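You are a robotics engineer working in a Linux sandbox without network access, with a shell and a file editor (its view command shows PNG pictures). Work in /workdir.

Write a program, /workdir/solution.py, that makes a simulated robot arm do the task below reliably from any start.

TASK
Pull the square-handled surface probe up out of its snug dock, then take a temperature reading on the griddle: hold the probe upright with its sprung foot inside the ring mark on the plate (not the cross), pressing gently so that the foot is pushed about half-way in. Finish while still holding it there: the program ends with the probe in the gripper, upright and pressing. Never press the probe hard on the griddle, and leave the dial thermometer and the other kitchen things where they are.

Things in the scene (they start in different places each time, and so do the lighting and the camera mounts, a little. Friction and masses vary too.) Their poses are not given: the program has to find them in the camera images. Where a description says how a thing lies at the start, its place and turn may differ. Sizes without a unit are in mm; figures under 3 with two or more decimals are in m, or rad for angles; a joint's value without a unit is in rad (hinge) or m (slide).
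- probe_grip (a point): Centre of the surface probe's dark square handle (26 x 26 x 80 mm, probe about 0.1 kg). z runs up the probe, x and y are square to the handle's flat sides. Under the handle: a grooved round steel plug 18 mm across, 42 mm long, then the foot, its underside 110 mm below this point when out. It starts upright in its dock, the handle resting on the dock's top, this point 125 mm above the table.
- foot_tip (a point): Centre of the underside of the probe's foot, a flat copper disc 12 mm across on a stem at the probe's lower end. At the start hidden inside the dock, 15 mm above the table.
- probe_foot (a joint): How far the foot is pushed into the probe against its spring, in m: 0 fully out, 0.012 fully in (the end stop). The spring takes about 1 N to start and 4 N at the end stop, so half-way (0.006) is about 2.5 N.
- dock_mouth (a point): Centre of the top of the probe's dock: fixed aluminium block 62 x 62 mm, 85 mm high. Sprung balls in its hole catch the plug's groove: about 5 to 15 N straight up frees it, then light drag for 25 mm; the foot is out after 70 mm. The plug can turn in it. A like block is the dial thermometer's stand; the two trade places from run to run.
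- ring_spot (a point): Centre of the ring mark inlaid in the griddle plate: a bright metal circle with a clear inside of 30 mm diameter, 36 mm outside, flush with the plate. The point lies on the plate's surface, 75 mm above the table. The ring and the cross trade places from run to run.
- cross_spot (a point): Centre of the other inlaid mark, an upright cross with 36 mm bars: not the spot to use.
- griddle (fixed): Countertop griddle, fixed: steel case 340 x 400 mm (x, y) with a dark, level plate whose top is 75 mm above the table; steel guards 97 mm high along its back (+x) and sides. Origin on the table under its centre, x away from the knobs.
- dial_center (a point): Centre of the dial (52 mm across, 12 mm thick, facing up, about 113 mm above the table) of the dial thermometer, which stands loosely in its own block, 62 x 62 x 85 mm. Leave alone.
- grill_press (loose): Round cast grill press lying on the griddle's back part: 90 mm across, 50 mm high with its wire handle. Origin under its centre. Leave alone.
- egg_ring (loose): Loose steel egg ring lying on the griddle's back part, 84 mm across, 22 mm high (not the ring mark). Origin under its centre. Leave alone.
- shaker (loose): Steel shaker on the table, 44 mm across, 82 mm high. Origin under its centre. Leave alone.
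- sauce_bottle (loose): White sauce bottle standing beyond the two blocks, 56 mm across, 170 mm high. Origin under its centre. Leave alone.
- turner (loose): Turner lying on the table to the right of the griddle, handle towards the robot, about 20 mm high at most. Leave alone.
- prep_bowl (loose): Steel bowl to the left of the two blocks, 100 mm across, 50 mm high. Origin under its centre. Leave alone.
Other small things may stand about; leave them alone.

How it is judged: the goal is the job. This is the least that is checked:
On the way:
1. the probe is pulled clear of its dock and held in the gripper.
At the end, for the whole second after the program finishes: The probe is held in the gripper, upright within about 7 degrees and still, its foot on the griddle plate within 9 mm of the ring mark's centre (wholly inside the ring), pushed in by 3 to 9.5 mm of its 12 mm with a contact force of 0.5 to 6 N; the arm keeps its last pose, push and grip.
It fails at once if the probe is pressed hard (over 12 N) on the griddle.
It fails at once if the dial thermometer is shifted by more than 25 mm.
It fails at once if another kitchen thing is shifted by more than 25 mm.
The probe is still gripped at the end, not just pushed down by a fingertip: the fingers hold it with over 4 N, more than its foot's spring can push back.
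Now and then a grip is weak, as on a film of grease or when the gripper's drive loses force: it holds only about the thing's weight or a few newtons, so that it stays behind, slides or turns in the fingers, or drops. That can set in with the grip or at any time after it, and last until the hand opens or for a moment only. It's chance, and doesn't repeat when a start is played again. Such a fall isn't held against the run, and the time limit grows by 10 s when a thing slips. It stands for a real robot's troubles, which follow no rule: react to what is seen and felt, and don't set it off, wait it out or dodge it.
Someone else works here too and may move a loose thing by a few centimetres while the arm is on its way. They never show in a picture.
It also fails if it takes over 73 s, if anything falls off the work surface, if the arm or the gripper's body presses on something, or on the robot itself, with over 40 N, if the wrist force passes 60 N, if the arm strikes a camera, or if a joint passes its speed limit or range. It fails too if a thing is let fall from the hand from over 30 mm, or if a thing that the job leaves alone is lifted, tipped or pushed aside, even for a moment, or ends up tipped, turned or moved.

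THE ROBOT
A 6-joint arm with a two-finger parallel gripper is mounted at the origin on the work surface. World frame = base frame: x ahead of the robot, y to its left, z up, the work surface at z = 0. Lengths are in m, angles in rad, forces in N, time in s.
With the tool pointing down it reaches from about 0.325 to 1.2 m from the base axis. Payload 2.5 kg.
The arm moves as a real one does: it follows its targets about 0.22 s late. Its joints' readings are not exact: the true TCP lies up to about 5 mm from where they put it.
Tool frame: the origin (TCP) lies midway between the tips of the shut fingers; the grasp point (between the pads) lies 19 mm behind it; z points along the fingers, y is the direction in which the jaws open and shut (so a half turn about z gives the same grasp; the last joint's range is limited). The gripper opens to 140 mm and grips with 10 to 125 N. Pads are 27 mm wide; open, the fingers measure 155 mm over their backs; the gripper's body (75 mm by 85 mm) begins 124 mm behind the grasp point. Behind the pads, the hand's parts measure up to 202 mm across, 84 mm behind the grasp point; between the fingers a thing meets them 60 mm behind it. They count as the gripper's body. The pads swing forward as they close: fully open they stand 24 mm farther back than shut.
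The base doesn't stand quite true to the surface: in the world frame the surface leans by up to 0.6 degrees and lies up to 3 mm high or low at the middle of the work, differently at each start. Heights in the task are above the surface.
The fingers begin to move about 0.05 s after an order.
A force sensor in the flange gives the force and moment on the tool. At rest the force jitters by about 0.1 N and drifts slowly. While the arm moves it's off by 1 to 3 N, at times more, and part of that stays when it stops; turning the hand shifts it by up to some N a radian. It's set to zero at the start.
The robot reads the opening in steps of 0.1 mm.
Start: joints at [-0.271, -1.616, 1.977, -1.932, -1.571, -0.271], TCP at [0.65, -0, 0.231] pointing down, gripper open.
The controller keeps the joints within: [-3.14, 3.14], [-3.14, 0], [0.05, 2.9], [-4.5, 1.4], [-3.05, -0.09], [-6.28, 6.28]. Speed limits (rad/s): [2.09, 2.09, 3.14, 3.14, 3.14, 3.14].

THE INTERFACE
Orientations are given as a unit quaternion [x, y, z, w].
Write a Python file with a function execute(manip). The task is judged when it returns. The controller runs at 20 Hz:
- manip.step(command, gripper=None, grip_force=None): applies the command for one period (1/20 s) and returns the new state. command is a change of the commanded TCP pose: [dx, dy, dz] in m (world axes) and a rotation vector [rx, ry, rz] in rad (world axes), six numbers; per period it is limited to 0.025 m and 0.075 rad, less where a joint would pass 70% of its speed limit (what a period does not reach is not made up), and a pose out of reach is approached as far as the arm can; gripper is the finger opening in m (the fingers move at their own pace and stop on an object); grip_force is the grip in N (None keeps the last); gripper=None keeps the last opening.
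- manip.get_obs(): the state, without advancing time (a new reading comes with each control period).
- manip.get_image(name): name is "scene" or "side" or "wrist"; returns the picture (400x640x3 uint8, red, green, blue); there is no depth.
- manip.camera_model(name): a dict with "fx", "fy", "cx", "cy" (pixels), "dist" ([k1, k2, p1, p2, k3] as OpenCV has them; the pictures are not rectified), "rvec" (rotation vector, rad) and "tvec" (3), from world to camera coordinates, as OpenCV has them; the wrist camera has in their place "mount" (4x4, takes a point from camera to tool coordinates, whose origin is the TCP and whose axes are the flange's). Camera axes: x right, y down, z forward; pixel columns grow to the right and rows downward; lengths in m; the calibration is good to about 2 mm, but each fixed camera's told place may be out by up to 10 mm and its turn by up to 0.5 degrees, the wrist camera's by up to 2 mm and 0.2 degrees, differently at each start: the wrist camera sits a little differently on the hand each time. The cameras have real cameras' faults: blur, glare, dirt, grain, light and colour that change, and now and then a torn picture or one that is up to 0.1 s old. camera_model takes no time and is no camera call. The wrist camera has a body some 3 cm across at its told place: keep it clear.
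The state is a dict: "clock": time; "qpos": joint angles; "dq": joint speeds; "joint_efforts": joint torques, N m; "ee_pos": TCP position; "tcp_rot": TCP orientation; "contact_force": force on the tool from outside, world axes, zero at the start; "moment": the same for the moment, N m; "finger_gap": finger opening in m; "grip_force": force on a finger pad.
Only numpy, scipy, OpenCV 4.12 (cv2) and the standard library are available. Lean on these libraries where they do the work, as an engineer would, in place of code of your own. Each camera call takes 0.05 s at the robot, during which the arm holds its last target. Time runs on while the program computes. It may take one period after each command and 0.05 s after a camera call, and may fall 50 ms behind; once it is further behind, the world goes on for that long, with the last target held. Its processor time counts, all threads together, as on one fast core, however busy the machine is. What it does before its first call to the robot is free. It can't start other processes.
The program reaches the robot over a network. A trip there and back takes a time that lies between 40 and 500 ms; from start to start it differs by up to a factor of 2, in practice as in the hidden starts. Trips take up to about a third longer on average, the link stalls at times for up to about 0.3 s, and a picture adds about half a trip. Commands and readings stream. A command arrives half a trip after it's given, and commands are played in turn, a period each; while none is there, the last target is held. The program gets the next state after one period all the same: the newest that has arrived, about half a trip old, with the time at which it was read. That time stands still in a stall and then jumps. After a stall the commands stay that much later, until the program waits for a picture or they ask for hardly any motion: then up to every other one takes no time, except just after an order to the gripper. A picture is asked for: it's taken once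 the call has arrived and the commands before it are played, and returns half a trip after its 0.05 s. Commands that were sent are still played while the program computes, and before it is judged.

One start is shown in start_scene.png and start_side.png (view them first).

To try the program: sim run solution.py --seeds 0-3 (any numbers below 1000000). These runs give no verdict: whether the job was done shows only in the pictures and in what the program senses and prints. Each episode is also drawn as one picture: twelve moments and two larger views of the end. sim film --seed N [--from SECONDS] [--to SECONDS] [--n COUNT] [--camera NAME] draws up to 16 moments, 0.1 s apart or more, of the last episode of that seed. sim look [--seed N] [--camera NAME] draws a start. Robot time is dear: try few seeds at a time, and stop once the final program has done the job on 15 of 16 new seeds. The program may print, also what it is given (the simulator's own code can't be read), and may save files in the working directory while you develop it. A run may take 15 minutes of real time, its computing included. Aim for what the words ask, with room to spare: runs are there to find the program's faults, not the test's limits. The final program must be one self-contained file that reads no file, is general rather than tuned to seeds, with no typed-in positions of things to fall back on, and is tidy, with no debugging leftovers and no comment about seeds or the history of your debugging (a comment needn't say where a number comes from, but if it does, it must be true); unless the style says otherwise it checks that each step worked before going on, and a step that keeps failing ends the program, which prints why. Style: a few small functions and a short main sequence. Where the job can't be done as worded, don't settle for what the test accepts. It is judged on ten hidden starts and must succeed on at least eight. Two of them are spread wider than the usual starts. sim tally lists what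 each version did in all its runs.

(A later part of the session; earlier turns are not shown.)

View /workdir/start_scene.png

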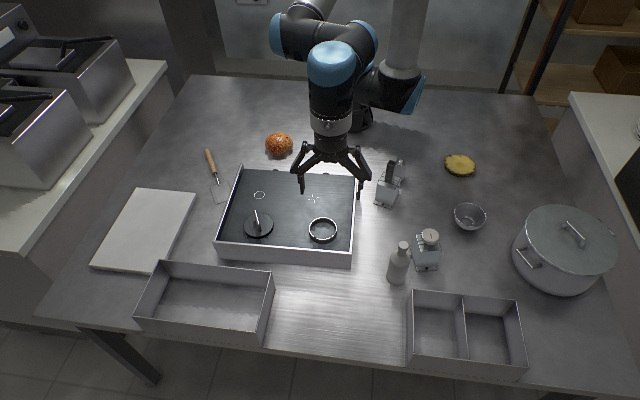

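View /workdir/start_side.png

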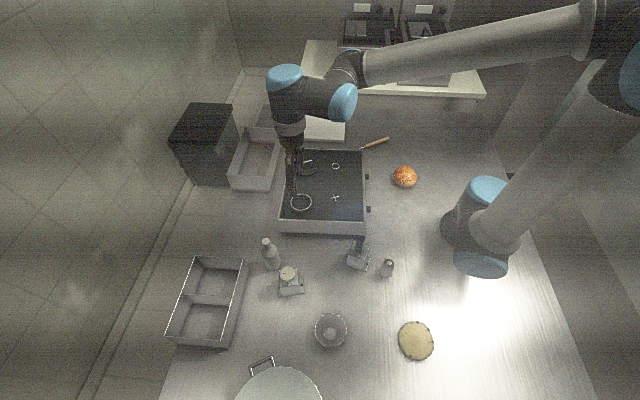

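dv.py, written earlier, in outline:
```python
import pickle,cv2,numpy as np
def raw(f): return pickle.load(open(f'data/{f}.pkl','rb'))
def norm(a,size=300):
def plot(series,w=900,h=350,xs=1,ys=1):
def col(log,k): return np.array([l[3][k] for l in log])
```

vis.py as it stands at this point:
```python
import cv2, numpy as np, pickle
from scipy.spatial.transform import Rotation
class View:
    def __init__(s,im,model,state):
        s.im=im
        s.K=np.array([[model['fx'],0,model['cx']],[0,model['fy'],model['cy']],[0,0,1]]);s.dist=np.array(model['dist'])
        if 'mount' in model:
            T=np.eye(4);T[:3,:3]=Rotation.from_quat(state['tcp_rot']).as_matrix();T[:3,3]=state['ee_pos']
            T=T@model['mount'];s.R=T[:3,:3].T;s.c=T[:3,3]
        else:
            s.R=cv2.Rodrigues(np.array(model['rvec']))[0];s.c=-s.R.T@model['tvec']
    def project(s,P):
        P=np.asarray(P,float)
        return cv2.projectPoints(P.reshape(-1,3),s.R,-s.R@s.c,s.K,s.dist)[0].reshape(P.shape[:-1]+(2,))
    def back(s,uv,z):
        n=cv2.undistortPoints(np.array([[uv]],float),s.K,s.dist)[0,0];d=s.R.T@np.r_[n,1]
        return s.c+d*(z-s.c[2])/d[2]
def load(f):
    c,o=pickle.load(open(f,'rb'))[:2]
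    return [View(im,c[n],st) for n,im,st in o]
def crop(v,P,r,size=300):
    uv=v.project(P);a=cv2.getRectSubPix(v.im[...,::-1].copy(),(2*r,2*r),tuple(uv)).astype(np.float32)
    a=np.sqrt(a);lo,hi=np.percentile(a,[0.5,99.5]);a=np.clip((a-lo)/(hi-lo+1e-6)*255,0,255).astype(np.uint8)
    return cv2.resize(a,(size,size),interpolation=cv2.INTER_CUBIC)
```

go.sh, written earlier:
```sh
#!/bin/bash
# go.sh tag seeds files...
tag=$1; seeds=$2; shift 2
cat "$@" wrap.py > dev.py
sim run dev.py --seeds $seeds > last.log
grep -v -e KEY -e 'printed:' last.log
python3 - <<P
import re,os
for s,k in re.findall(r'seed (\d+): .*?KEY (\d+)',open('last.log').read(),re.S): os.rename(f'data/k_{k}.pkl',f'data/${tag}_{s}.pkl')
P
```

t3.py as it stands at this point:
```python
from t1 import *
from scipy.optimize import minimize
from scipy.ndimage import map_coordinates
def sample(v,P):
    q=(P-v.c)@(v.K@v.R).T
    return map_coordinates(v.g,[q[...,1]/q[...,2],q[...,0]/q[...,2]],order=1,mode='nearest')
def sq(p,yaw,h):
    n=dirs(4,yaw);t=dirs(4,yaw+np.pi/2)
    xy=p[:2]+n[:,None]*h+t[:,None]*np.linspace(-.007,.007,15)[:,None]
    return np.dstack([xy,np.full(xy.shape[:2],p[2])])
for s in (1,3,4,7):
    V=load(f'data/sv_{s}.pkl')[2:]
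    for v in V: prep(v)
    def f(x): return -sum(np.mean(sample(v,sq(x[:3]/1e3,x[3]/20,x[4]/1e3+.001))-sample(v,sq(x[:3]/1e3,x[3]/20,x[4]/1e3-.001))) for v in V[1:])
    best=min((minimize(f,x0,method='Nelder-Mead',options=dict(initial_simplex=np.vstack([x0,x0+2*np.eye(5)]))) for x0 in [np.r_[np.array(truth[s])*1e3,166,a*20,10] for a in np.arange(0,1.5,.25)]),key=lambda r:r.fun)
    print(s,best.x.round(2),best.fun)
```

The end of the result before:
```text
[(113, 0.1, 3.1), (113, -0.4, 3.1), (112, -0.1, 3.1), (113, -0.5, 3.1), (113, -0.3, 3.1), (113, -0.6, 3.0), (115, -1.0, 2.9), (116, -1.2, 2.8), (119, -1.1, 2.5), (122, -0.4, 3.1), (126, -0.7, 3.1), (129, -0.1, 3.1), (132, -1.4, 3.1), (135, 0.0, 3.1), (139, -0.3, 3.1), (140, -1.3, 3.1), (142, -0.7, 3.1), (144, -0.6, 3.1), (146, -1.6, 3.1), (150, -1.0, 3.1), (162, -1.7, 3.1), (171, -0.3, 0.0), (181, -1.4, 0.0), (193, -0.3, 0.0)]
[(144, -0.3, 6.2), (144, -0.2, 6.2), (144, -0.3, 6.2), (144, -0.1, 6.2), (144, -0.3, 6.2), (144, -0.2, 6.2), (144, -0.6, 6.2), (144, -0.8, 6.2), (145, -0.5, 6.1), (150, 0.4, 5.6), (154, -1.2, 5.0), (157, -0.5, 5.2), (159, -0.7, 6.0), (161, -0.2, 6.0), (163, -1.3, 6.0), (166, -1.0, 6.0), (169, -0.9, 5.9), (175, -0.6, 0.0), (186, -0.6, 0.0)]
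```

```bash
cd /workdir; cat > solution.py <<'E'
"""Pull the surface probe from its dock and press its foot half-way in, inside the griddle's ring mark."""
import cv2
import numpy as np
from scipy.ndimage import map_coordinates
from scipy.optimize import minimize
from scipy.signal import lfilter
from scipy.spatial.transform import Rotation

PERIOD = 0.05
UP = np.array([0.0, 0.0, 1.0])
TRIES = 4

# The things. The cap is the black square on top of the probe's handle.
PLATE_HEIGHT = 0.075
RING_RADIUS = 0.0165
DOCKED_CAP_HEIGHT = 0.166
PROBE_LENGTH = 0.151
SPRING_PRELOAD, SPRING_RATE, FOOT_TRAVEL = 1.0, 250.0, 0.012

# Looking.
SURVEY_POSITION = np.array([0.5, 0.0, 0.48])
SEARCH_CENTRE, SEARCH_HALF = np.array([0.6, 0.0]), np.array([0.4, 0.65])
CLOSE_UP_EYES = np.array([[0.02, -0.08, 0.29], [-0.04, 0.0, 0.29], [0.02, 0.08, 0.29]])
GOOD_MATCH = 0.25

# Handling.
OPENING = 0.056
GRIP_DEPTH = 0.055                          # fingertips below the cap
FOOT_REACH = PROBE_LENGTH - GRIP_DEPTH      # foot below the fingertips
SOFT_GRIP, FULL_GRIP = 15.0, 60.0
SLIDE_NOISE = 0.005
CARRY_HEIGHT = 0.19 + FOOT_REACH            # the foot passes over the sauce bottle
CREEP_SPEED = 0.004
FOOT_TOLERANCE = 0.005


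class Failure(Exception):
    """A step that could not be made to work."""


# ---------------------------------------------------------------- pictures

class View:
    """An undistorted picture and the pose of the camera that took it."""

    def __init__(self, image, model, state):
        K = np.array([[model["fx"], 0, model["cx"]], [0, model["fy"], model["cy"]], [0, 0, 1]])
        if "mount" in model:
            tool, mount = Rotation.from_quat(state["tcp_rot"]).as_matrix(), np.array(model["mount"])
            R, self.eye = (tool @ mount[:3, :3]).T, state["ee_pos"] + tool @ mount[:3, 3]
        else:
            R = Rotation.from_rotvec(np.array(model["rvec"])).as_matrix()
            self.eye = -R.T @ model["tvec"]
        self.projection = K @ R
        maps = cv2.initUndistortRectifyMap(K, np.array(model["dist"]), None, K, image.shape[1::-1], cv2.CV_32FC1)
        smooth = cv2.GaussianBlur(image.astype(np.float32), (0, 0), 0.6)
        red, green, blue = cv2.split(cv2.remap(smooth, *maps, cv2.INTER_LINEAR, borderMode=cv2.BORDER_REPLICATE))
        grey = (red + green + blue) / 3
        self.brightness = 2 * np.log(grey + np.median(grey) + 2)    # contrasts hardly depend on exposure
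        self.redness = red - (green + blue) / 2

    def sample(self, layer, points):
        """A layer's values where world points appear."""
        u, v, w = np.moveaxis((points - self.eye) @ self.projection.T, -1, 0)
        return map_coordinates(layer, [v / w, u / w], order=1, mode="nearest")

    def plan(self, height, cell):
        """The brightness projected on the search area at a height; columns along x, rows along y."""
        to_ray = np.c_[cell * np.eye(3, 2), np.r_[SEARCH_CENTRE - SEARCH_HALF, height] - self.eye]
        size = tuple(np.round(2 * SEARCH_HALF / cell).astype(int))
        return cv2.warpPerspective(self.brightness, self.projection @ to_ray, size, borderMode=cv2.BORDER_REPLICATE,
                                   flags=cv2.INTER_LINEAR | cv2.WARP_INVERSE_MAP)


def circle(count, phase=0.0):
    angles = phase + np.arange(count) * 2 * np.pi / count
    return np.c_[np.cos(angles), np.sin(angles), np.zeros(count)]


def grid(reach, step, heights=(0.0,)):
    across = np.arange(-reach, reach + step / 2, step)
    return np.stack(np.meshgrid(across, across, heights), axis=-1).reshape(-1, 3)


def around(plan, radius, count):
    """For each cell of a plan, the values on a circle about it."""
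    size = plan.shape[::-1]
    centres = (np.array(size) - 1) / 2 + radius * circle(count)[:, :2]
    return np.array([cv2.getRectSubPix(plan, size, tuple(centre)) for centre in centres])


def ring_response(plan, cell):
    """High at the centre of a thin bright circle of the ring mark's size."""
    inside, line, outside = (around(plan, radius / cell, 16) for radius in (0.009, RING_RADIUS, 0.024))
    return np.sort(line - np.maximum(inside, outside), axis=0)[1:9].mean(axis=0)


def cap_response(plan, cell):
    """High at the centre of a dark patch of the cap's size."""
    inside, outside = (around(plan, radius / cell, 12) for radius in (0.005, 0.014))
    return np.sort(outside, axis=0)[:4].mean(axis=0) - inside.max(axis=0)


def candidates(views, response, height):
    """The places at a height where the views respond most, best first, allowing for calibration errors."""
    cell, total, places = 0.0025, 0, []
    slack = cv2.getStructuringElement(cv2.MORPH_ELLIPSE, (13, 13))
    for view in views:
        votes = np.sqrt(response(cv2.GaussianBlur(view.plan(height, cell), (0, 0), 0.5), cell).clip(0))
        total = total + cv2.GaussianBlur(cv2.dilate(votes, slack), (0, 0), 3)
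    for _ in range(TRIES):
        peak = cv2.minMaxLoc(total)[3]
        places.append(np.r_[SEARCH_CENTRE - SEARCH_HALF + cell * np.array(peak), height])
        cv2.circle(total, peak, round(0.04 / cell), 0, -1)
    return places


def cap_outline(count):
    """Points beside the edges of the cap and of the handle's top: [bright or dark, side, point, xyz]."""
    out, along = circle(4)[:, None], circle(4, np.pi / 2)[:, None]
    square = out + along * np.linspace(-0.75, 0.75, count)[:, None]
    edges = np.concatenate([0.009 * square, 0.013 * square - 0.005 * UP], axis=1)
    return np.array([edges + 0.001 * out, edges - 0.001 * out])


def ring_outline(count):
    """Points on the ring mark and beside it: [bright or dark, quarter, point, xyz]."""
    arcs = circle(4 * count).reshape(4, count, 3)
    line, beside = (np.concatenate([arcs, sign * arcs], axis=1) for sign in (1, -1))
    return np.array([RING_RADIUS * line, RING_RADIUS * line + 0.003 * beside])


def match(views, outline, places, yaw=0.0):
    """How well an outline fits the views at each place; no single strong edge can dominate."""
    points = places[..., None, None, None, :] + outline @ Rotation.from_rotvec(yaw * UP).as_matrix().T
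    levels = np.array([view.sample(view.brightness, points).mean(axis=-1) for view in views])
    contrast = levels[..., 0, :] - levels[..., 1, :]
    return (contrast / np.sqrt(np.abs(contrast) + 0.02)).mean(axis=(0, -1))


def best_place(view, outline, places, yaw=0.0):
    return places[match([view], outline, places, yaw).argmax()]


def fit(views, outline, places, yaws):
    """Position, yaw and score of an outline: the best of the given ones, refined."""
    scores = np.array([match(views, outline(3), places, yaw) for yaw in yaws])
    i, j = np.unravel_index(scores.argmax(), scores.shape)
    start, dense = np.r_[places[j], yaws[i]], outline(12)
    simplex = start + np.eye(5, 4) * [0.001, 0.001, 0.002, 0.05]
    best = minimize(lambda pose: -match(views, dense, pose[:3], pose[3]), start, method="Nelder-Mead",
                    options={"initial_simplex": simplex, "maxfev": 200})
    return best.x[:3], best.x[3], -best.fun


# ---------------------------------------------------------------- the arm

def pointing_down(yaw):
    return Rotation.from_euler("xz", [np.pi, yaw])


class Arm:
    """Keeps the commanded TCP pose and the newest state."""

    def __init__(self, manip):
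        self.manip = manip
        self.state = manip.get_obs()
        self.pos = np.array(self.state["ee_pos"])
        self.rot = Rotation.from_quat(self.state["tcp_rot"])

    def step(self, shift=np.zeros(3), turn=np.zeros(3), **hand):
        self.state = self.manip.step(np.r_[shift, turn], **hand)
        self.pos, self.rot = self.pos + shift, Rotation.from_rotvec(turn) * self.rot

    def move(self, pos, rot=None, speed=0.25):
        """Command a straight move that starts and ends smoothly."""
        shift = pos - self.pos
        turn = np.zeros(3) if rot is None else (rot * self.rot.inv()).as_rotvec()
        length = np.linalg.norm(shift)
        duration = max(length / speed, 2 * np.sqrt(length), np.linalg.norm(turn) / 0.7, 0.2)
        for share in np.diff(-np.cos(np.linspace(0, np.pi, int(duration / PERIOD) + 2)) / 2):
            self.step(share * shift, share * turn)

    def wait(self, duration, until=lambda: False):
        """Hold the target for a time, or until a condition is met; tells whether it was."""
        for _ in range(round(duration / PERIOD)):
            if until():
                return True
            self.step()
        return until()

    def settle(self, tolerance=0.0006):
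        if not self.wait(3.0, lambda: np.linalg.norm(self.state["ee_pos"] - self.pos) < tolerance):
            if np.linalg.norm(self.state["ee_pos"] - self.pos) > 0.003:
                raise Failure("the arm does not reach its target")

    def look(self, camera="wrist"):
        image = self.manip.get_image(camera)
        self.state = self.manip.get_obs()
        return View(image, self.manip.camera_model(camera), self.state)

    def look_from(self, eye):
        rot = pointing_down(0)
        self.move(eye - rot.apply(np.array(self.manip.camera_model("wrist")["mount"])[:3, 3]), rot)
        self.settle()
        return self.look()

    def open(self):
        self.step(gripper=OPENING, grip_force=SOFT_GRIP)
        self.wait(0.2)

    def close(self):
        self.step(gripper=0.0, grip_force=SOFT_GRIP)
        self.wait(0.3)
        self.step(gripper=0.0, grip_force=FULL_GRIP)
        self.wait(1.2, self.grips_firmly)

    def has_handle(self):
        return 0.021 < self.state["finger_gap"] < 0.030

    def grips_firmly(self):
        return self.has_handle() and self.state["grip_force"] > 0.6 * FULL_GRIP


# ---------------------------------------------------------------- finding and measuring

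def survey(arm):
    """Likely places of the ring mark and of the cap. Shut fingers hide the least from the wrist camera."""
    arm.step(gripper=0.0, grip_force=SOFT_GRIP)
    arm.move(SURVEY_POSITION, pointing_down(0))
    arm.settle(0.01)
    views = [arm.look(camera) for camera in ("scene", "side", "wrist")]
    arm.open()
    return candidates(views, ring_response, PLATE_HEIGHT), candidates(views, cap_response, DOCKED_CAP_HEIGHT)


def locate(arm, name, guesses, outline, yaws=(0.0,), raised=0.0):
    """Position and yaw of an outline at the first guess where three close-ups agree on it."""
    heights = np.arange(-0.008, 0.013 + raised, 0.004)
    for guess in [guesses[0], *guesses]:
        views = [arm.look_from(guess + eye) for eye in CLOSE_UP_EYES]
        place, yaw, score = fit(views, outline, guess + grid(0.022, 0.002, heights), yaws)
        singly = [best_place(view, outline(12), place + grid(0.004, 0.0005), yaw) for view in views]
        scatter = np.linalg.norm(singly - place, axis=1)
        print("DBG", name, arm.state["clock"], place, place - guess, round(yaw, 2), round(score, 2), scatter)
        if score > GOOD_MATCH and np.median(scatter) < 0.001 and -0.012 < place[2] - guess[2] < 0.016 + raised:
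            return place, yaw
    raise Failure(f"the {name} was not found")


def cap_in_hand(arm, yaw):
    """Height of the cap above the fingertips, from the two of its sides that the fingers leave free."""
    view = arm.look()
    tips = arm.state["ee_pos"]
    places = tips + np.arange(-0.005, 0.08, 0.0005)[:, None] * UP
    return best_place(view, cap_outline(12)[:, ::2], places, yaw)[2] - tips[2]


def foot_offset(arm, ring):
    """Where the fixed cameras see the copper foot relative to the ring mark; None if they can't make it out."""
    offsets, total = grid(0.04, 0.001), 0
    foot = np.r_[0.003 * circle(6) + 0.002 * UP, np.outer([0.002, 0.006, 0.010], UP)]
    for camera in ("scene", "side"):
        view = arm.look(camera)
        seen_ring = best_place(view, ring_outline(6), ring + grid(0.025, 0.001))
        red = view.sample(view.redness, seen_ring + offsets[:, None] + foot).mean(axis=1)
        total = total + (red - np.median(red)) / (red.std() + 0.5)
    print("DBG foot", offsets[total.argmax()], total.max())
    return offsets[total.argmax()] if total.max() > 7 else None


def contact_height(heights, forces):
    """The height at which the foot's spring best explains a force record; the lowest if there is no sign of it."""
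    options = np.arange(min(heights), max(heights) + 0.001, 0.0002)
    depths = options[:, None] - heights
    rest = forces - (depths > 0) * (SPRING_PRELOAD + SPRING_RATE * depths)
    driftless = lfilter([1, -1], [1, -0.85], rest - rest[:, :5].mean(axis=1, keepdims=True))
    return options[np.square(driftless).sum(axis=1).argmin()]


# ---------------------------------------------------------------- the job

def pull(arm, cap, yaw):
    """Grip the handle and lift the probe; the cap's height in the hand, or None if the probe stays behind."""
    grip = cap - GRIP_DEPTH * UP
    arm.move(cap + 0.025 * UP, pointing_down(yaw))
    arm.settle(0.005)
    arm.move(grip, speed=0.1)
    arm.settle()
    seat = cap_in_hand(arm, yaw)
    arm.close()
    print("DBG closed", arm.state["clock"], seat, arm.state["grip_force"], arm.state["finger_gap"])
    if not arm.grips_firmly():
        return None
    arm.move(grip + 0.018 * UP, speed=0.025)
    arm.settle(0.002)
    slide = seat - cap_in_hand(arm, yaw)
    print("DBG pulled", arm.state["clock"], slide, arm.state["grip_force"])
    if abs(slide) > SLIDE_NOISE or not arm.grips_firmly():
        return None
    arm.move(np.r_[grip[:2], CARRY_HEIGHT], speed=0.12)
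    arm.settle(0.02)
    return seat if arm.has_handle() else None


def take_probe(arm, guesses):
    """Get the probe out of its dock; returns the hand's yaw and the cap's height in the hand."""
    raised = 0.0
    for _ in range(TRIES):
        cap, yaw = locate(arm, "docked probe", guesses, cap_outline, np.radians(np.arange(-40, 41, 10)), raised)
        seat = pull(arm, cap, yaw)
        if seat is not None:
            return yaw, seat
        print("The grip did not hold at the dock: gripping again.")
        arm.open()
        arm.move(np.r_[arm.pos[:2], max(arm.pos[2], cap[2] + 0.06)], speed=0.15)
        guesses, raised = [np.r_[cap[:2], DOCKED_CAP_HEIGHT]], 0.028
    raise Failure("the probe keeps slipping at the dock")


def press(arm, lowest):
    """Creep down until the foot is half-way in, or to the lowest height; returns the rise in force."""
    heights, forces = [], []
    for _ in range(round(15 / PERIOD)):
        heights.append(arm.state["ee_pos"][2])
        forces.append(arm.state["contact_force"][2])
        contact = contact_height(heights, forces)
        target = max(contact - FOOT_TRAVEL / 2, lowest)
        if forces[-1] - np.median(forces[:10]) > 5.5 or not arm.has_handle():
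            break
        if max(abs(heights[-1] - target), abs(arm.pos[2] - target)) < 0.0005:
            free = np.array(forces)[np.array(heights) > contact]
            print("DBG press", arm.state["clock"], contact - lowest, len(free), arm.state["grip_force"])
            return np.mean(forces[-5:]) - free[-10:].mean() if len(free) >= 5 and target > lowest else None
        arm.step(np.clip(target - arm.pos[2], -CREEP_SPEED * PERIOD, CREEP_SPEED * PERIOD) * UP)
    return None


def grip_afresh(arm, foot, yaw):
    """Stand the pressing probe upright on its foot and take a new grip at the usual depth."""
    lean = arm.pos + 0.025 * UP - foot
    righting = Rotation.align_vectors([UP], [lean / np.linalg.norm(lean)])[0]
    arm.move(foot + righting.apply(arm.pos - foot) + 0.005 * UP, righting * arm.rot, speed=0.015)
    arm.settle()
    arm.open()
    arm.move(foot + FOOT_REACH * UP, pointing_down(yaw))
    arm.wait(0.3)
    arm.close()


def take_reading(arm, ring, yaw, seat):
    """Carry the probe to the ring mark and press it there until grip, force and place are all right."""
    touch = ring + FOOT_REACH * UP
    arm.move(np.r_[ring[:2], CARRY_HEIGHT])
    arm.move(touch + 0.042 * UP)        # clear of the end stop however far the handle has slid in the fingers
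    for _ in range(TRIES):
        arm.settle(0.003)
        slide = seat - cap_in_hand(arm, yaw)
        print("DBG hover", arm.state["clock"], slide, arm.state["grip_force"], arm.state["finger_gap"])
        if not arm.has_handle():
            raise Failure("the probe has dropped out of the fingers")
        slide, margin = (slide, 0.015) if abs(slide) > SLIDE_NOISE else (0.0, 0.008)
        arm.move(touch + (slide + margin) * UP, speed=0.05)
        arm.settle()
        force = press(arm, touch[2] + slide - margin - FOOT_TRAVEL / 2)
        offset = foot_offset(arm, ring)
        astray = offset is not None and np.linalg.norm(offset) > FOOT_TOLERANCE
        print("DBG end", arm.state["clock"], force, "depth by vision", touch[2] + slide - arm.pos[2])
        if force is not None and 1.5 < force < 3.7 and not astray and arm.grips_firmly():
            print(f"The probe presses in the ring mark with {force:.1f} N.")
            return
        print("The probe is not held or placed as it should be: gripping again.")
        grip_afresh(arm, ring + offset if astray else ring, yaw)
    raise Failure("the probe can't be held pressing in the ring mark")


def execute(manip):
    cv2.setNumThreads(1)
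    arm = Arm(manip)
    try:
        ring_guesses, cap_guesses = survey(arm)
        ring, _ = locate(arm, "ring mark", ring_guesses, ring_outline)
        yaw, seat = take_probe(arm, cap_guesses)
        take_reading(arm, ring, yaw, seat)
    except Failure as failure:
        print(f"Giving up: {failure}.")
E
sed -i 's/grep -v -e KEY/grep -v -e drawn -e KEY/' go.sh
./go.sh d 11-16 solution.py
```

```text
seed 11: ran (31.44 s, 0.54 s of it while the program computed)
  peaks (forces smoothed over 0.04 s; joint_speed as a share of its limit): {'wrist_N': 9.75, 'joint_speed': 0.34}
    DBG ring mark 9.2333 [ 0.421  -0.1021  0.0736] [-0.004   0.0054 -0.0014] 0.03 0.92 [0. 0. 0.]
    DBG docked probe 14.725 [0.5974 0.1383 0.1654] [-0.0051  0.0033 -0.0006] 0.29 0.5 [0. 0. 0.]
    DBG closed 18.5 0.052999999999999964 58.67687523365021 0.02506
    DBG pulled 20.025 -0.0004999999999999727 59.655489921569824
    DBG hover 24.1667 0.0010000000000000286 59.886378049850464 0.02506
    DBG press 29.3333 0.013720715263027206 51 60.01979649066925
    DBG foot [0.002 0.    0.   ] 11.656288
    DBG end 29.9667 3.3061276633971675 depth by vision 0.006277734848373406
    The probe presses in the ring mark with 3.3 N.
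seed 12: ran (41.21 s, 0.6 s of it while the program computed)
  peaks (forces smoothed over 0.04 s; joint_speed as a share of its limit): {'wrist_N': 9.19, 'joint_speed': 0.31}
    DBG ring mark 9.325 [0.5959 0.0465 0.081 ] [-0.0041  0.0015  0.006 ] 0.07 1.23 [0. 0. 0.]
    DBG docked probe 15.1417 [0.4975 0.3683 0.169 ] [-0.0075  0.0008  0.003 ] -0.37 0.72 [0. 0. 0.]
    DBG closed 19.0667 0.05549999999999994 58.188634514808655 0.02506
    DBG pulled 20.6167 0.0 59.69352900981903
    DBG hover 25.025 0.0010000000000000009 59.88405883312225 0.024919999999999998
    DBG press 30.6417 0.013211904955914788 53 60.16628980636597
    DBG foot [ 0.003 -0.002  0.   ] 12.062841
    DBG end 31.375 1.4374785203045632 depth by vision 0.0069309075685361765
    The probe is not held or placed as it should be: gripping again.
    DBG hover 34.05 0.0024999999999999745 64.17884945869446 0.024779999999999996
    DBG press 38.925 0.014499787664425945 52 64.31020617485046
    DBG foot [ 0.003 -0.002  0.   ] 12.065133
    DBG end 39.7417 2.2638887780474346 depth by vision 0.005483908757979328
    The probe presses in the ring mark with 2.3 N.
seed 13: ran (43.01 s, 0.5 s of it while the program computed)
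  peaks (forces smoothed over 0.04 s; joint_speed as a share of its limit): {'wrist_N': 8.74, 'joint_speed': 0.35}
    DBG ring mark 8.9333 [ 0.5245 -0.0136  0.0797] [0.002  0.0014 0.0047] 0.04 1.01 [0. 0. 0.]
    DBG docked probe 14.5083 [0.457  0.3368 0.1713] [-0.0005  0.0068  0.0053] 0.21 0.5 [0. 0. 0.]
    DBG closed 18.225 0.05399999999999995 61.500810384750366 0.024919999999999998
    DBG pulled 19.7833 -0.0004999999999999866 61.51780843734741
    DBG hover 24.2583 0.0010000000000000148 61.738715171813965 0.024919999999999998
    DBG press 29.6917 0.013088208215102093 55 61.75729036331177
    DBG foot [0.001 0.001 0.   ] 12.315071
    DBG end 30.3667 0.8899411021644372 depth by vision 0.0068379004784962505
    The probe is not held or placed as it should be: gripping again.
    DBG hover 32.9583 0.005499999999999991 64.17673230171204 0.024779999999999996
    DBG press 40.8167 0.016677523752236134 111 64.26274538040161
    DBG foot [ 0.001 -0.002  0.   ] 12.0483055
    DBG end 41.575 2.4402569302895585 depth by vision 0.010308995679081612
    The probe presses in the ring mark with 2.4 N.
seed 14: ran (33.93 s, 0.52 s of it while the program computed)
  peaks (forces smoothed over 0.04 s; joint_speed as a share of its limit): {'wrist_N': 9.51, 'joint_speed': 0.34}
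    DBG ring mark 9.6333 [ 0.5448 -0.2228  0.0792] [-0.0027 -0.0003  0.0042] 0.06 0.9 [0. 0. 0.]
    DBG docked probe 15.7667 [0.5791 0.3104 0.168 ] [-0.0034 -0.0021  0.002 ] -0.13 0.5 [0. 0. 0.]
    DBG closed 19.6417 0.05449999999999994 58.47781777381897 0.02506
    DBG pulled 21.225 -0.0005000000000000004 59.681257009506226
    DBG hover 26.2167 0.001999999999999974 59.870190024375916 0.02506
    DBG press 31.7417 0.013478195206686139 58 60.05545914173126
    DBG foot [0.002 0.    0.   ] 9.831411
    DBG end 32.525 2.6537646347180557 depth by vision 0.006478000127791206
    The probe presses in the ring mark with 2.7 N.
seed 15: ran (33.09 s, 0.49 s of it while the program computed)
  peaks (forces smoothed over 0.04 s; joint_speed as a share of its limit): {'wrist_N': 9.13, 'joint_speed': 0.29}
    DBG ring mark 9.725 [0.4937 0.0235 0.0773] [-0.0013 -0.0015  0.0023] -0.0 0.83 [0. 0. 0.]
    DBG docked probe 15.55 [0.6223 0.2528 0.1704] [-0.0002 -0.0047  0.0044] 0.13 0.5 [0. 0. 0.]
    DBG closed 19.4833 0.05449999999999995 58.48865747451782 0.024919999999999998
    DBG pulled 21.0167 1.3877787807814457e-17 59.49813723564148
    DBG hover 25.3333 0.001999999999999988 59.81597542762756 0.024919999999999998
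    DBG press 30.8083 0.013152721855414246 55 59.962838888168335
    DBG foot [0.003 0.001 0.   ] 12.12261
    DBG end 31.6833 3.029770940593318 depth by vision 0.006867292929934432
    The probe presses in the ring mark with 3.0 N.
seed 16: ran (37.91 s, 0.49 s of it while the program computed)
  peaks (forces smoothed over 0.04 s; joint_speed as a share of its limit): {'wrist_N': 10.33, 'joint_speed': 0.38}
    DBG ring mark 9.3917 [ 0.4604 -0.0002  0.0816] [-0.0046 -0.0027  0.0066] 0.06 0.93 [0. 0. 0.]
    DBG docked probe 14.9167 [0.4251 0.2737 0.1709] [-0.0074 -0.0063  0.0049] -0.12 0.51 [0. 0. 0.]
    DBG closed 18.9583 0.05349999999999995 58.66975665092468 0.024919999999999998
    DBG pulled 20.525 1.3877787807814457e-17 59.90087270736694
    DBG hover 24.725 0.0004999999999999866 60.13416409492493 0.024919999999999998
    DBG press 27.75 0.023211671533594214 0 60.133341550827026
    DBG foot [-0.002 -0.001  0.   ] 5.6996765
    DBG end 28.6333 None depth by vision -0.002716539766480952
    The probe is not held or placed as it should be: gripping again.
    DBG hover 31.325 0.001999999999999988 64.24807906150818 0.024779999999999996
    DBG press 35.675 0.015968947939454387 41 64.42195415496826
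    DBG foot [-0.001  0.018  0.   ] 6.2411313
    DBG end 36.4917 2.736658706366654 depth by vision 0.004099181542319363
    The probe presses in the ring mark with 2.7 N.
6 run
```

```bash
cd /workdir; cp last.log d.log; cat >> dv.py <<'E'
def presses(f):
    c,o,log=raw(f);dz=np.array([l[0][2] for l in log]);t=col(log,'clock');k=np.isclose(dz,-.0002,atol=1e-9)|np.isclose(dz,-.000125,atol=1e-9);out=[];i=0
    while i<len(k)-3:
        if k[i:i+3].all():
            te=min([x[2]['clock'] for x in o if x[2]['clock']>t[i]+.5]+[1e9]);j=np.searchsorted(t,te-1e-6);out.append(log[i-10:j]);i=j
        i+=1
    return out
E
python3 - <<'E'
from dv import *
import vis
P=[]
for s in range(11,17):
    for L in presses(f'd_{s}'):
        t=col(L,'clock');F=col(L,'contact_force');z=col(L,'ee_pos')[:,2];M=col(L,'moment')
        p=plot([(t,F[:,2]-F[:,2].mean()),(t,(z[0]-z)*200-2),(t,np.linalg.norm(M-M[10],axis=1)*10-2)],660,300);cv2.putText(p,str(s),(50,20),0,.7,0);P.append(p)
r=[]
for s,R in((11,(.421,-.102,.08)),(12,(.596,.046,.08)),(16,(.46,0,.08))):
    V=vis.load(f'data/d_{s}.pkl');r+=[vis.crop(v,R,20,330) for v in V[-2:]]
cv2.imwrite('m.png',np.vstack([np.hstack(P[i:i+3]) for i in(0,3,6)]+[np.hstack(r)]))
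E
```

View /workdir/m.png

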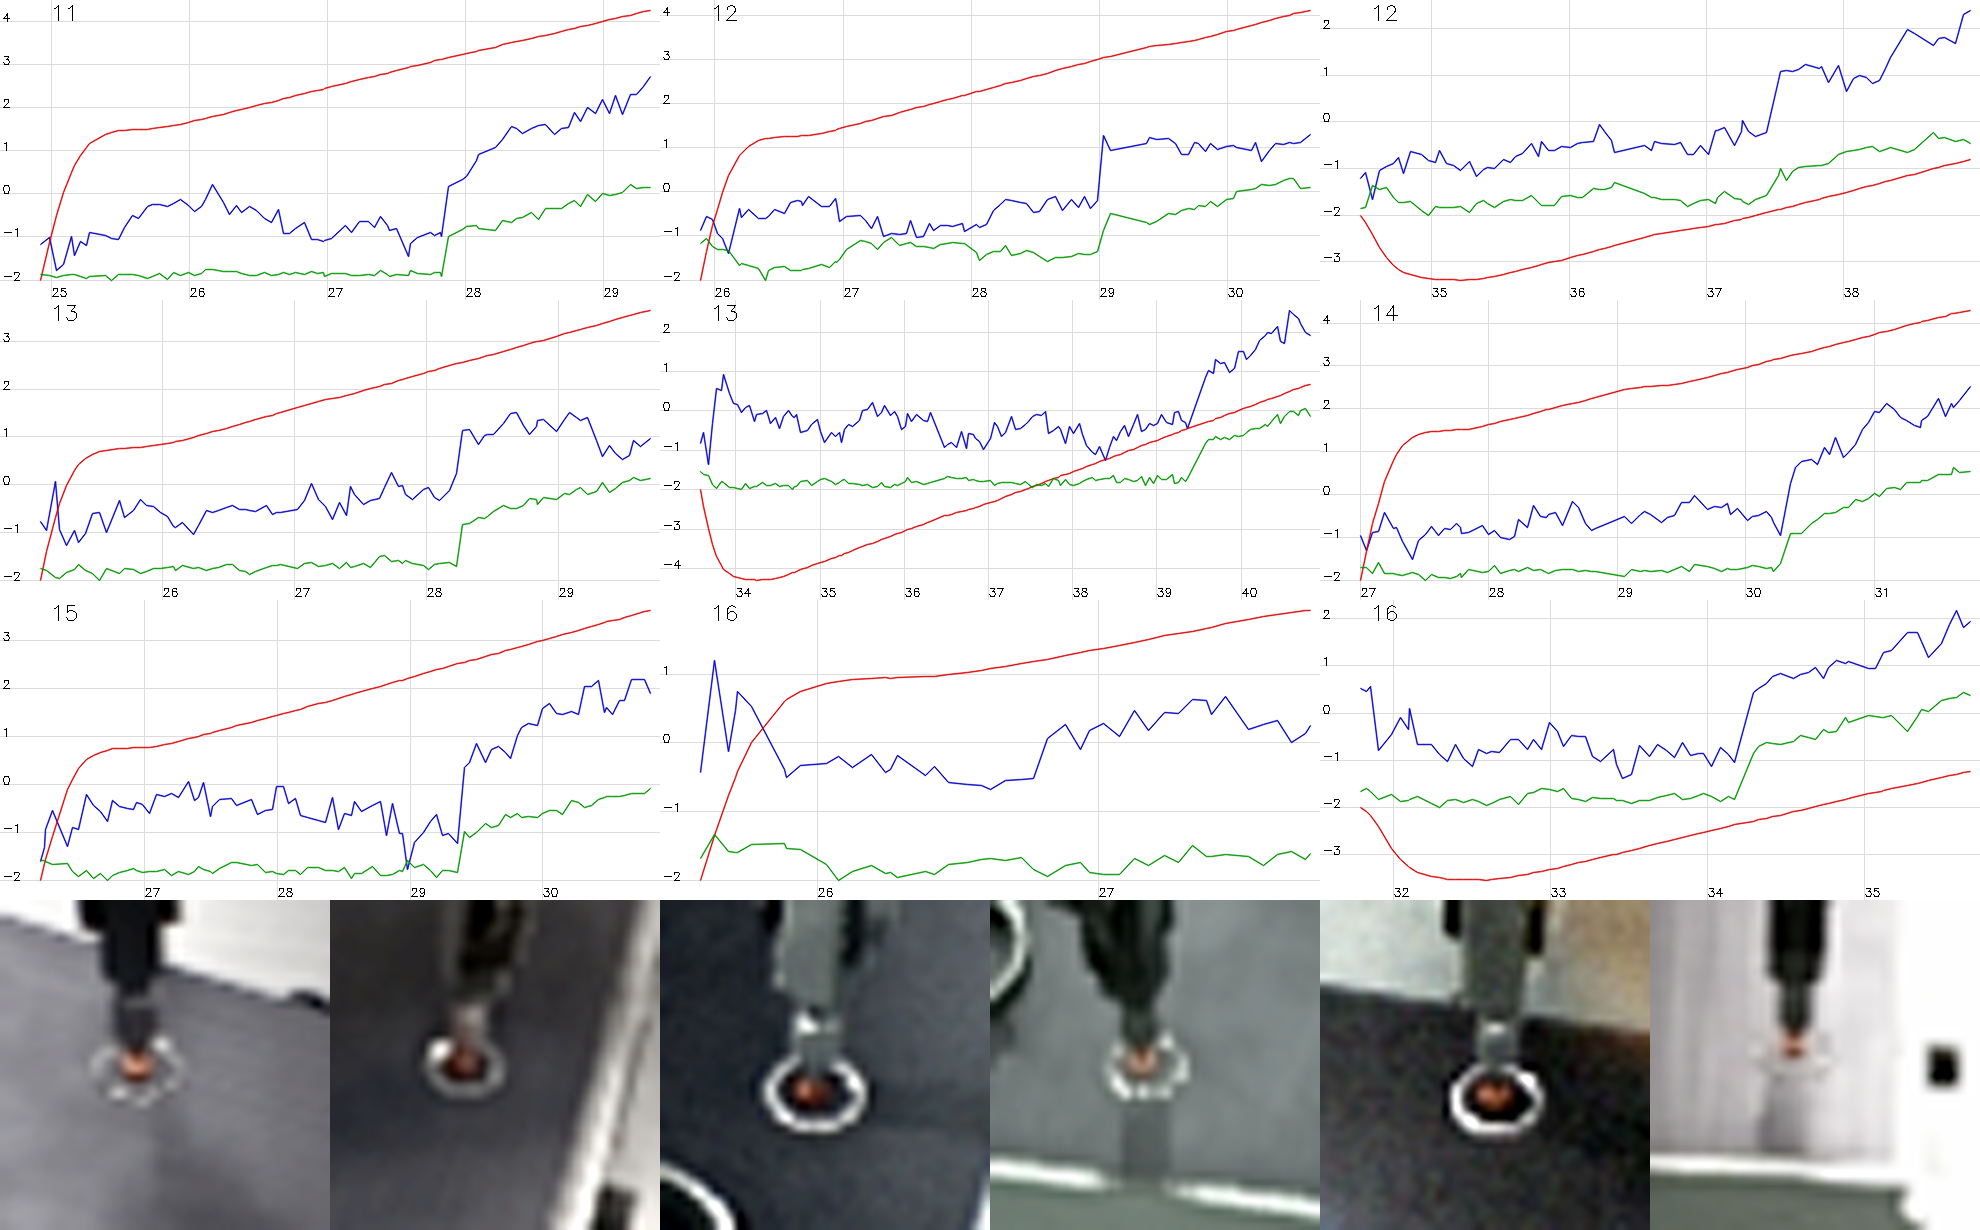

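```bash
cd /workdir; python3 - <<'E'
import re
s=open('solution.py').read()
def rep(name,new):
    global s
    m=re.search(r'^def '+name+r'\(.*?(?=\n\n\n)',s,re.S|re.M);s=s[:m.start()]+new.strip('\n')+s[m.end():]
rep('contact_height','''
def contact_evidence(states, options):
    """For each TCP height, how much better the wrist's record is explained if the foot touched down there.

    The spring's step and slope show in the upward force, and through the foot's friction in the moment about
    some level axis. The sensor's drift is filtered out.
    """
    record = np.array([[state["contact_force"][2], *state["moment"][:2]] for state in states])
    depths = options[:, None] - [state["ee_pos"][2] for state in states]
    pushes = (depths > 0) * (SPRING_PRELOAD + SPRING_RATE * depths)
    felt, spring = (lfilter([1, -1], [1, -0.8], signal - signal[:, :3].mean(axis=1, keepdims=True))
                    for signal in ((record / SENSOR_NOISE).T, pushes / SENSOR_NOISE[0]))
    overlap, power = spring @ felt.T, np.square(spring).sum(axis=1)
    return 2 * overlap[:, 0] - power + np.square(overlap[:, 1:]).sum(axis=1) / (power + 1)
''')
rep('press','''
def press(arm, expected, margin):
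    """Creep down until the foot is half-way in; tells whether its touch was felt near the expected TCP height."""
    errors = np.arange(-margin, margin, 0.0002)
    states = []
    for _ in range(round(12 / PERIOD)):
        if not states or arm.state["clock"] > states[-1]["clock"]:
            states.append(arm.state)
        if states[-1]["contact_force"][2] - states[0]["contact_force"][2] > FORCE_LIMIT or not arm.has_handle():
            arm.move(arm.state["ee_pos"] + FOOT_TRAVEL / 2 * UP)
            return False
        evidence = contact_evidence(states, expected + errors)
        best = np.argmax(evidence - np.square(4 * errors / margin))
        target = expected + errors[best] - FOOT_TRAVEL / 2
        if max(abs(arm.state["ee_pos"][2] - target), abs(arm.pos[2] - target)) < 0.001:
            arm.step((target - arm.pos[2]) * UP)
            print("DBG press", arm.state["clock"], round(errors[best], 4), round(evidence[best]), arm.state["grip_force"])
            return evidence[best] > 15
        arm.step(np.clip(target - arm.pos[2], -CREEP_SPEED * PERIOD, CREEP_SPEED * PERIOD) * UP)
    return False
''')
rep('foot_offset','''
def foot_offset(views, ring):
    """Where the fixed cameras see the copper foot relative to the ring mark; None if they can't make it out."""
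    offsets, maps = grid(0.04, 0.001), []
    foot = np.r_[0.003 * circle(6) + 0.001 * UP, np.outer([0.001, 0.005], UP)]
    for view in views:
        seen_ring = best_place(view, ring_outline(6), ring + grid(0.025, 0.001))
        red = view.sample(view.redness, seen_ring + offsets[:, None] + foot).mean(axis=1)
        red = (red - np.median(red)) / (red.std() + 0.5)
        print("DBG foot", match([view], ring_outline(6), seen_ring).round(2), offsets[red.argmax()][:2], red.max().round(1))
        if match([view], ring_outline(6), seen_ring) > 0.12 and red.max() > 4:
            maps.append(red)
    if not maps or np.mean(maps, axis=0).max() < 4:
        return None
    return offsets[np.mean(maps, axis=0).argmax()]
''')
rep('take_reading','''
def take_reading(arm, ring, yaw, seat):
    """Carry the probe to the ring mark and press it there until touch, place and grip are all right."""
    touch = ring + FOOT_REACH * UP
    arm.move(np.r_[ring[:2], CARRY_HEIGHT])
    arm.move(touch + 0.042 * UP)        # clear of the end stop however far the handle has slid in the fingers
    for _ in range(TRIES):
        arm.settle(0.003)
        held_at = cap_in_hand(arm, yaw)
        print("DBG hover", arm.state["clock"], round(seat - held_at, 4), arm.state["grip_force"], arm.state["finger_gap"])
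        if not arm.has_handle():
            raise Failure("the probe has dropped out of the fingers")
        slide, margin = (seat - held_at, 0.014) if abs(seat - held_at) > SLIDE_NOISE else (0.0, 0.007)
        arm.move(touch + (slide + margin) * UP, speed=0.05)
        arm.settle()
        felt = press(arm, touch[2] + slide, margin)
        offset = foot_offset([arm.look("scene"), arm.look("side")], ring)
        astray = offset is not None and np.linalg.norm(offset) > FOOT_TOLERANCE
        give = cap_in_hand(arm, yaw) - held_at
        print("DBG end", arm.state["clock"], offset, round(give, 4), arm.state["grip_force"])
        if felt and not astray and abs(give) < 0.003 and arm.grips_firmly():
            print("The probe presses in the ring mark, its foot half-way in.")
            return
        print("The probe is not held or placed as it should be: gripping again.")
        grip_afresh(arm, ring + offset if astray else ring, yaw)
    raise Failure("the probe can't be held pressing in the ring mark")
''')
s=s.replace("FOOT_TOLERANCE = 0.005\n","FOOT_TOLERANCE = 0.006\nFORCE_LIMIT = 5.5\nSENSOR_NOISE = np.array([0.25, 0.02, 0.02])     # upward force and level moments while creeping\n")
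open('solution.py','w').write(s)
E
python3 - <<'E'
from dv import *
from solution import *
import re
rings=[np.array(x.split(),float) for x in re.findall(r'ring mark [\d.]+ \[(.*?)\]',open('d.log').read())]
for s,r in zip(range(11,17),rings):
    for L in presses(f'd_{s}'):
        st=[l[3] for l in L[10:]];er=np.arange(-.007,.007,.0002);e=contact_evidence(st,r[2]+FOOT_REACH+er)
        fr=[x for x in st if x['ee_pos'][2]>r[2]+FOOT_REACH+er[e.argmax()]+.0004]
        print(s,round(er[e.argmax()]*1e3,1),round(e.max()),'free',contact_evidence(fr,r[2]+FOOT_REACH+er).max().round() if fr else None)
    c,o,_=raw(f'd_{s}');print(foot_offset([View(im,c[n],x) for n,im,x in o[-2:]],r))
E
```

```text
11 -0.2 272 free 0.0
DBG foot 0.24 [0. 0.] 7.3
DBG foot 0.26 [ 0.001 -0.002] 4.7
[0.001 0.    0.   ]
12 -0.8 161 free 0.0
12 0.6 196 free 0.0
DBG foot 0.4 [ 0.002 -0.002] 6.8
DBG foot 0.31 [0.002 0.   ] 6.2
[ 0.002 -0.002  0.   ]
13 -1.0 153 free 0.0
13 1.2 249 free 0.0
DBG foot 0.45 [ 0.002 -0.002] 7.1
DBG foot 0.36 [ 0.    -0.004] 5.6
[ 0.001 -0.002  0.   ]
14 -0.6 259 free 0.0
DBG foot 0.37 [ 0.001 -0.001] 5.0
DBG foot 0.26 [0.002 0.   ] 5.1
[ 0.002 -0.001  0.   ]
15 -1.0 234 free 0.0
DBG foot 0.39 [0.001 0.001] 6.7
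DBG foot 0.3 [0.002 0.   ] 5.7
[0.002 0.001 0.   ]
16 6.8 3 free 0.0
16 2.0 270 free 0.0
DBG foot 0.37 [ 0.    -0.002] 5.9
DBG foot 0.13 [-0.001  0.016] 6.2
None
```

```bash
cd /workdir; sed -i 's/seen_ring) > 0.12/seen_ring) > 0.2/' solution.py; ./go.sh e 17-28 solution.py | cut -c1-150 | sed 's/peaks (.*limit)//'; cp last.log e.log
```

```text
seed 17: ran (37.07 s, 0.64 s of it while the program computed)
  : {'wrist_N': 9.78, 'joint_speed': 0.5}
    DBG ring mark 10.5417 [ 0.36   -0.2824  0.0779] [0.0025 0.0051 0.0029] 0.09 1.09 [0.     0.     0.0005]
    DBG docked probe 17.5917 [0.4892 0.303  0.174 ] [-0.0033  0.0105  0.008 ] 0.41 0.66 [0.0005 0.     0.    ]
    DBG closed 21.8333 0.05399999999999994 58.71189057826996 0.024919999999999998
    DBG pulled 23.5167 -0.001500000000000029 59.98261570930481
    DBG hover 29.0167 0.0015 60.13857364654541 0.024919999999999998
    DBG press 34.2083 -0.0002 197 60.191545486450195
    DBG foot 0.39 [0.001 0.   ] 6.3
    DBG foot 0.28 [0.001 0.001] 3.8
    DBG end 35.65 [0.001 0.    0.   ] -0.0005 60.21866798400879
    The probe presses in the ring mark, its foot half-way in.
seed 18: ran (43.63 s, 1.52 s of it while the program computed)
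  : {'wrist_N': 9.32, 'joint_speed': 0.33}
    DBG ring mark 9.2667 [ 0.4587 -0.0095  0.0805] [-0.0013 -0.0045  0.0055] -0.0 0.89 [0. 0. 0.]
    DBG docked probe 14.7833 [0.584  0.2529 0.1734] [-0.0035 -0.0046  0.0074] 0.27 0.57 [0. 0. 0.]
    DBG closed 18.5667 0.05449999999999995 58.533300161361694 0.024919999999999998
    DBG pulled 20.0 0.017499999999999974 3.1563033163547516
    The grip did not hold at the dock: gripping again.
    DBG docked probe 26.0417 [0.5842 0.2527 0.1731] [ 0.0001 -0.0003  0.0071] 0.27 0.56 [0. 0. 0.]
    DBG closed 30.3667 0.05449999999999994 58.69406282901764 0.024919999999999998
    DBG pulled 31.8083 -0.0010000000000000286 59.69654381275177
    DBG hover 36.0083 0.0015 59.81637239456177 0.024919999999999998
    DBG press 41.0667 -0.001 149 59.96958911418915
    DBG foot 0.25 [0.001 0.   ] 6.9
    DBG foot 0.3 [0.001 0.001] 3.4
    DBG end 42.1917 [0.001 0.    0.   ] 0.0 60.00426471233368
    The probe presses in the ring mark, its foot half-way in.
seed 19: ran (36.66 s, 0.64 s of it while the program computed)
  : {'wrist_N': 9.71, 'joint_speed': 0.35}
    DBG ring mark 10.5083 [ 0.4906 -0.3638  0.0769] [0.0006 0.0012 0.0019] -0.0 1.15 [0.0005 0.     0.0005]
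    DBG docked probe 17.475 [0.6522 0.2496 0.1716] [-0.0028 -0.0004  0.0056] -0.05 0.66 [0.0005 0.     0.    ]
    DBG closed 21.4667 0.05499999999999995 58.718061447143555 0.02506
    DBG pulled 23.0417 -0.002999999999999989 59.57801699638367
    DBG hover 28.8167 -0.0005 59.7812694311142 0.02506
    DBG press 33.9833 -0.0008 221 60.059993863105774
    DBG foot 0.45 [0.002 0.   ] 6.5
    DBG foot 0.2 [0.002 0.   ] 5.0
    DBG end 35.25 [0.002 0.    0.   ] -0.001 60.073837637901306
    The probe presses in the ring mark, its foot half-way in.
seed 20: ran (44.49 s, 0.74 s of it while the program computed)
  : {'wrist_N': 8.94, 'joint_speed': 0.39}
    DBG ring mark 10.9 [ 0.4673 -0.3338  0.0813] [-0.0027  0.0062  0.0063] 0.14 1.29 [0. 0. 0.]
    DBG docked probe 17.5667 [0.4482 0.1198 0.1686] [-0.0043 -0.0027  0.0026] 0.48 0.78 [0. 0. 0.]
    DBG closed 21.7833 0.053499999999999936 58.93891096115112 0.024919999999999998
    DBG pulled 23.5417 0.0004999999999999727 59.64878797531128
    DBG hover 28.5667 -0.015 59.81611669063568 0.024919999999999998
    DBG press 32.6083 0.0118 37 60.17222285270691
    DBG foot 0.12 [0.021 0.008] 6.8
    DBG foot 0.25 [ 0.    -0.002] 4.2
    DBG end 34.1083 [ 0.    -0.002  0.   ] -0.0185 60.187034010887146
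    The probe is not held or placed as it should be: gripping again.
    DBG hover 37.1 0.0005 63.938941955566406 0.024919999999999998
    DBG press 41.6083 0.0004 218 64.25947308540344
    DBG foot 0.15 [ 0.001 -0.001] 7.1
    DBG foot 0.25 [ 0.001 -0.002] 4.4
    DBG end 42.9917 [ 0.001 -0.002  0.   ] 0.0 64.27731513977051
    The probe presses in the ring mark, its foot half-way in.
seed 21: ran (40.81 s, 0.66 s of it while the program computed)
  : {'wrist_N': 9.11, 'joint_speed': 0.4}
    DBG ring mark 11.65 [ 0.4739 -0.2362  0.082 ] [0.0039 0.0038 0.007 ] 0.06 1.17 [0. 0. 0.]
    DBG docked probe 19.4833 [0.5623 0.4171 0.1691] [ 0.0023 -0.0004  0.0031] -0.47 0.78 [0. 0. 0.]
    DBG closed 24.0417 0.054499999999999965 58.46501648426056 0.02506
    DBG pulled 26.0083 -0.0015000000000000013 59.631165862083435
    DBG hover 32.1083 -0.002 59.78027522563934 0.02506
    DBG press 37.55 -0.001 206 59.90400016307831
    DBG foot 0.16 [0.    0.002] 3.2
    DBG foot 0.3 [ 0.    -0.003] 3.7
    DBG end 39.3417 None 0.0 59.93757605552673
    The probe presses in the ring mark, its foot half-way in.
seed 22: ran (34.92 s, 0.57 s of it while the program computed)
  : {'wrist_N': 8.08, 'joint_speed': 0.41}
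    DBG ring mark 10.075 [ 0.4497 -0.121   0.0764] [ 0.0047 -0.001   0.0014] 0.04 1.24 [0. 0. 0.]
    DBG docked probe 16.2167 [0.4686 0.3238 0.1655] [ 0.0011 -0.0012 -0.0005] 0.01 0.75 [0. 0. 0.]
    DBG closed 20.2167 0.05399999999999995 58.681939244270325 0.02506
    DBG pulled 21.8417 -0.000999999999999987 59.53441321849823
    DBG hover 26.8417 -0.0005 59.669891595840454 0.02506
    DBG press 32.175 -0.0012 165 59.72617149353027
    DBG foot 0.37 [0.001 0.001] 6.5
    DBG foot 0.27 [0.001 0.001] 5.2
    DBG end 33.5083 [0.001 0.001 0.   ] 0.0 59.74714279174805
    The probe presses in the ring mark, its foot half-way in.
seed 23: ran (45.27 s, 1.3 s of it while the program computed)
  : {'wrist_N': 9.17, 'joint_speed': 0.35}
    DBG ring mark 9.575 [ 0.5393 -0.0927  0.083 ] [0.0018 0.0023 0.008 ] 0.04 0.57 [0. 0. 0.]
    DBG docked probe 15.2083 [0.5166 0.1685 0.1716] [-0.0009 -0.0015  0.0056] 0.39 0.49 [0. 0. 0.]
    DBG closed 19.15 0.052999999999999964 59.4441944360733 0.024919999999999998
    DBG pulled 20.7 0.015499999999999986 32.8400444984436
    The grip did not hold at the dock: gripping again.
    DBG docked probe 27.125 [0.5162 0.1684 0.1712] [-0.0003 -0.0001  0.0052] 0.37 0.49 [0. 0. 0.]
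    DBG closed 31.4917 0.053499999999999936 58.63522946834564 0.024919999999999998
    DBG pulled 33.1583 -0.0005000000000000282 59.63203489780426
    DBG hover 37.2417 0.0005 59.75372135639191 0.024919999999999998
    DBG press 42.5917 -0.0012 254 60.02587080001831
    DBG foot 0.48 [0.001 0.   ] 7.2
    DBG foot 0.35 [0.002 0.   ] 5.7
    DBG end 43.8583 [0.002 0.    0.   ] 0.0 60.04526138305664
    The probe presses in the ring mark, its foot half-way in.
seed 24: ran (32.72 s, 0.63 s of it while the program computed)
  : {'wrist_N': 8.89, 'joint_speed': 0.38}
    DBG ring mark 9.3 [ 0.4664 -0.0868  0.0774] [-0.0011  0.0032  0.0024] 0.03 1.07 [0. 0. 0.]
    DBG docked probe 14.7833 [0.4745 0.2411 0.1701] [-0.003   0.0061  0.0041] 0.76 0.42 [0.     0.     0.0005]
    DBG closed 18.975 0.054499999999999965 58.78533661365509 0.02506
    DBG pulled 20.475 -0.0015000000000000013 59.6685665845871
    DBG hover 24.875 0.0 59.78460609912872 0.02506
    DBG press 30.1667 -0.0012 165 59.89983558654785
    DBG foot 0.4 [0.002 0.002] 6.8
    DBG foot 0.34 [0.001 0.002] 4.9
    DBG end 31.3167 [0.002 0.002 0.   ] 0.0 59.93117809295654
    The probe presses in the ring mark, its foot half-way in.
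seed 25: ran (38.64 s, 0.66 s of it while the program computed)
  : {'wrist_N': 8.96, 'joint_speed': 0.41}
    DBG ring mark 11.1333 [ 0.4698 -0.2431  0.0798] [0.0023 0.0019 0.0048] 0.0 1.01 [0. 0. 0.]
    DBG docked probe 18.3 [0.5309 0.3303 0.1682] [-0.0016  0.0003  0.0022] 0.33 0.53 [0. 0. 0.]
    DBG closed 22.6083 0.05599999999999995 58.66342842578888 0.02506
    DBG pulled 24.3833 1.3877787807814457e-17 59.614237546920776
    DBG hover 30.1333 0.0015 59.81630802154541 0.02506
    DBG press 35.4 -0.001 175 60.08306086063385
    DBG foot 0.29 [0. 0.] 4.9
    DBG foot 0.28 [-0.001  0.   ] 4.6
    DBG end 37.15 [0. 0. 0.] 0.0 60.09854972362518
    The probe presses in the ring mark, its foot half-way in.
seed 26: ran (36.55 s, 0.57 s of it while the program computed)
  : {'wrist_N': 10.52, 'joint_speed': 0.32}
    DBG ring mark 10.5083 [ 0.5292 -0.157   0.0767] [-0.0033 -0.002   0.0017] 0.01 0.76 [0.     0.     0.0005]
    DBG docked probe 17.1417 [0.6577 0.2558 0.1666] [-0.0023 -0.0017  0.0006] 0.42 0.43 [0. 0. 0.]
    DBG closed 21.375 0.05399999999999995 58.59520375728607 0.02506
    DBG pulled 23.1667 0.0004999999999999866 59.86105978488922
    DBG hover 28.2583 0.0005 60.01779556274414 0.024919999999999998
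    DBG press 33.4083 -0.0004 225 60.283886790275574
    DBG foot 0.39 [ 0.    -0.001] 7.0
    DBG foot 0.27 [0.    0.001] 5.6
    DBG end 35.1083 [0. 0. 0.] 0.0 60.30003547668457
    The probe presses in the ring mark, its foot half-way in.
seed 27: ran (46.65 s, 1.23 s of it while the program computed)
  : {'wrist_N': 15.7, 'joint_speed': 0.38}
    DBG ring mark 9.8333 [0.4983 0.0267 0.0799] [-0.0017 -0.0033  0.0049] -0.03 0.82 [0. 0. 0.]
    DBG docked probe 15.8 [0.4582 0.342  0.1726] [ 0.0007 -0.003   0.0066] 0.47 0.48 [0. 0. 0.]
    DBG closed 19.8917 0.05149999999999996 60.483006834983826 0.02506
    DBG pulled 21.575 0.0030000000000000027 8.802173808217049
    The grip did not hold at the dock: gripping again.
    DBG docked probe 28.1667 [0.4607 0.337  0.1879] [ 0.0025 -0.005   0.0219] 0.47 0.48 [0. 0. 0.]
    DBG closed 32.625 0.05199999999999996 60.8415530525599 0.025339999999999998
    DBG pulled 34.425 0.0 58.013279384676366
    DBG hover 38.8667 0.003 61.47605895996094 0.024919999999999998
    DBG press 43.8667 -0.0002 127 61.56061291694641
    DBG foot 0.37 [0.003 0.002] 7.4
    DBG foot 0.31 [0.004 0.003] 5.1
    DBG end 45.1917 [0.003 0.003 0.   ] 0.0 61.56736135482788
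    The probe presses in the ring mark, its foot half-way in.
seed 28: ran (34.98 s, 0.58 s of it while the program computed)
  : {'wrist_N': 9.76, 'joint_speed': 0.34}
    DBG ring mark 9.9083 [ 0.4803 -0.07    0.0799] [ 0.0053 -0.005   0.0049] 0.02 0.88 [0. 0. 0.]
    DBG docked probe 16.2833 [0.5991 0.2357 0.1723] [ 0.0041 -0.0068  0.0063] -0.66 0.45 [0. 0. 0.]
    DBG closed 20.8083 0.053499999999999936 58.7298721075058 0.02506
    DBG pulled 22.4583 -0.0005000000000000004 59.790852069854736
    DBG hover 27.0583 0.001 59.93078649044037 0.02506
    DBG press 32.0917 -0.0004 250 60.215792655944824
    DBG foot 0.44 [ 0.001 -0.001] 7.2
    DBG foot 0.35 [0.001 0.001] 4.9
    DBG end 33.5083 [ 0.001 -0.001  0.   ] -0.0005 60.23384928703308
    The probe presses in the ring mark, its foot half-way in.
12 run
```

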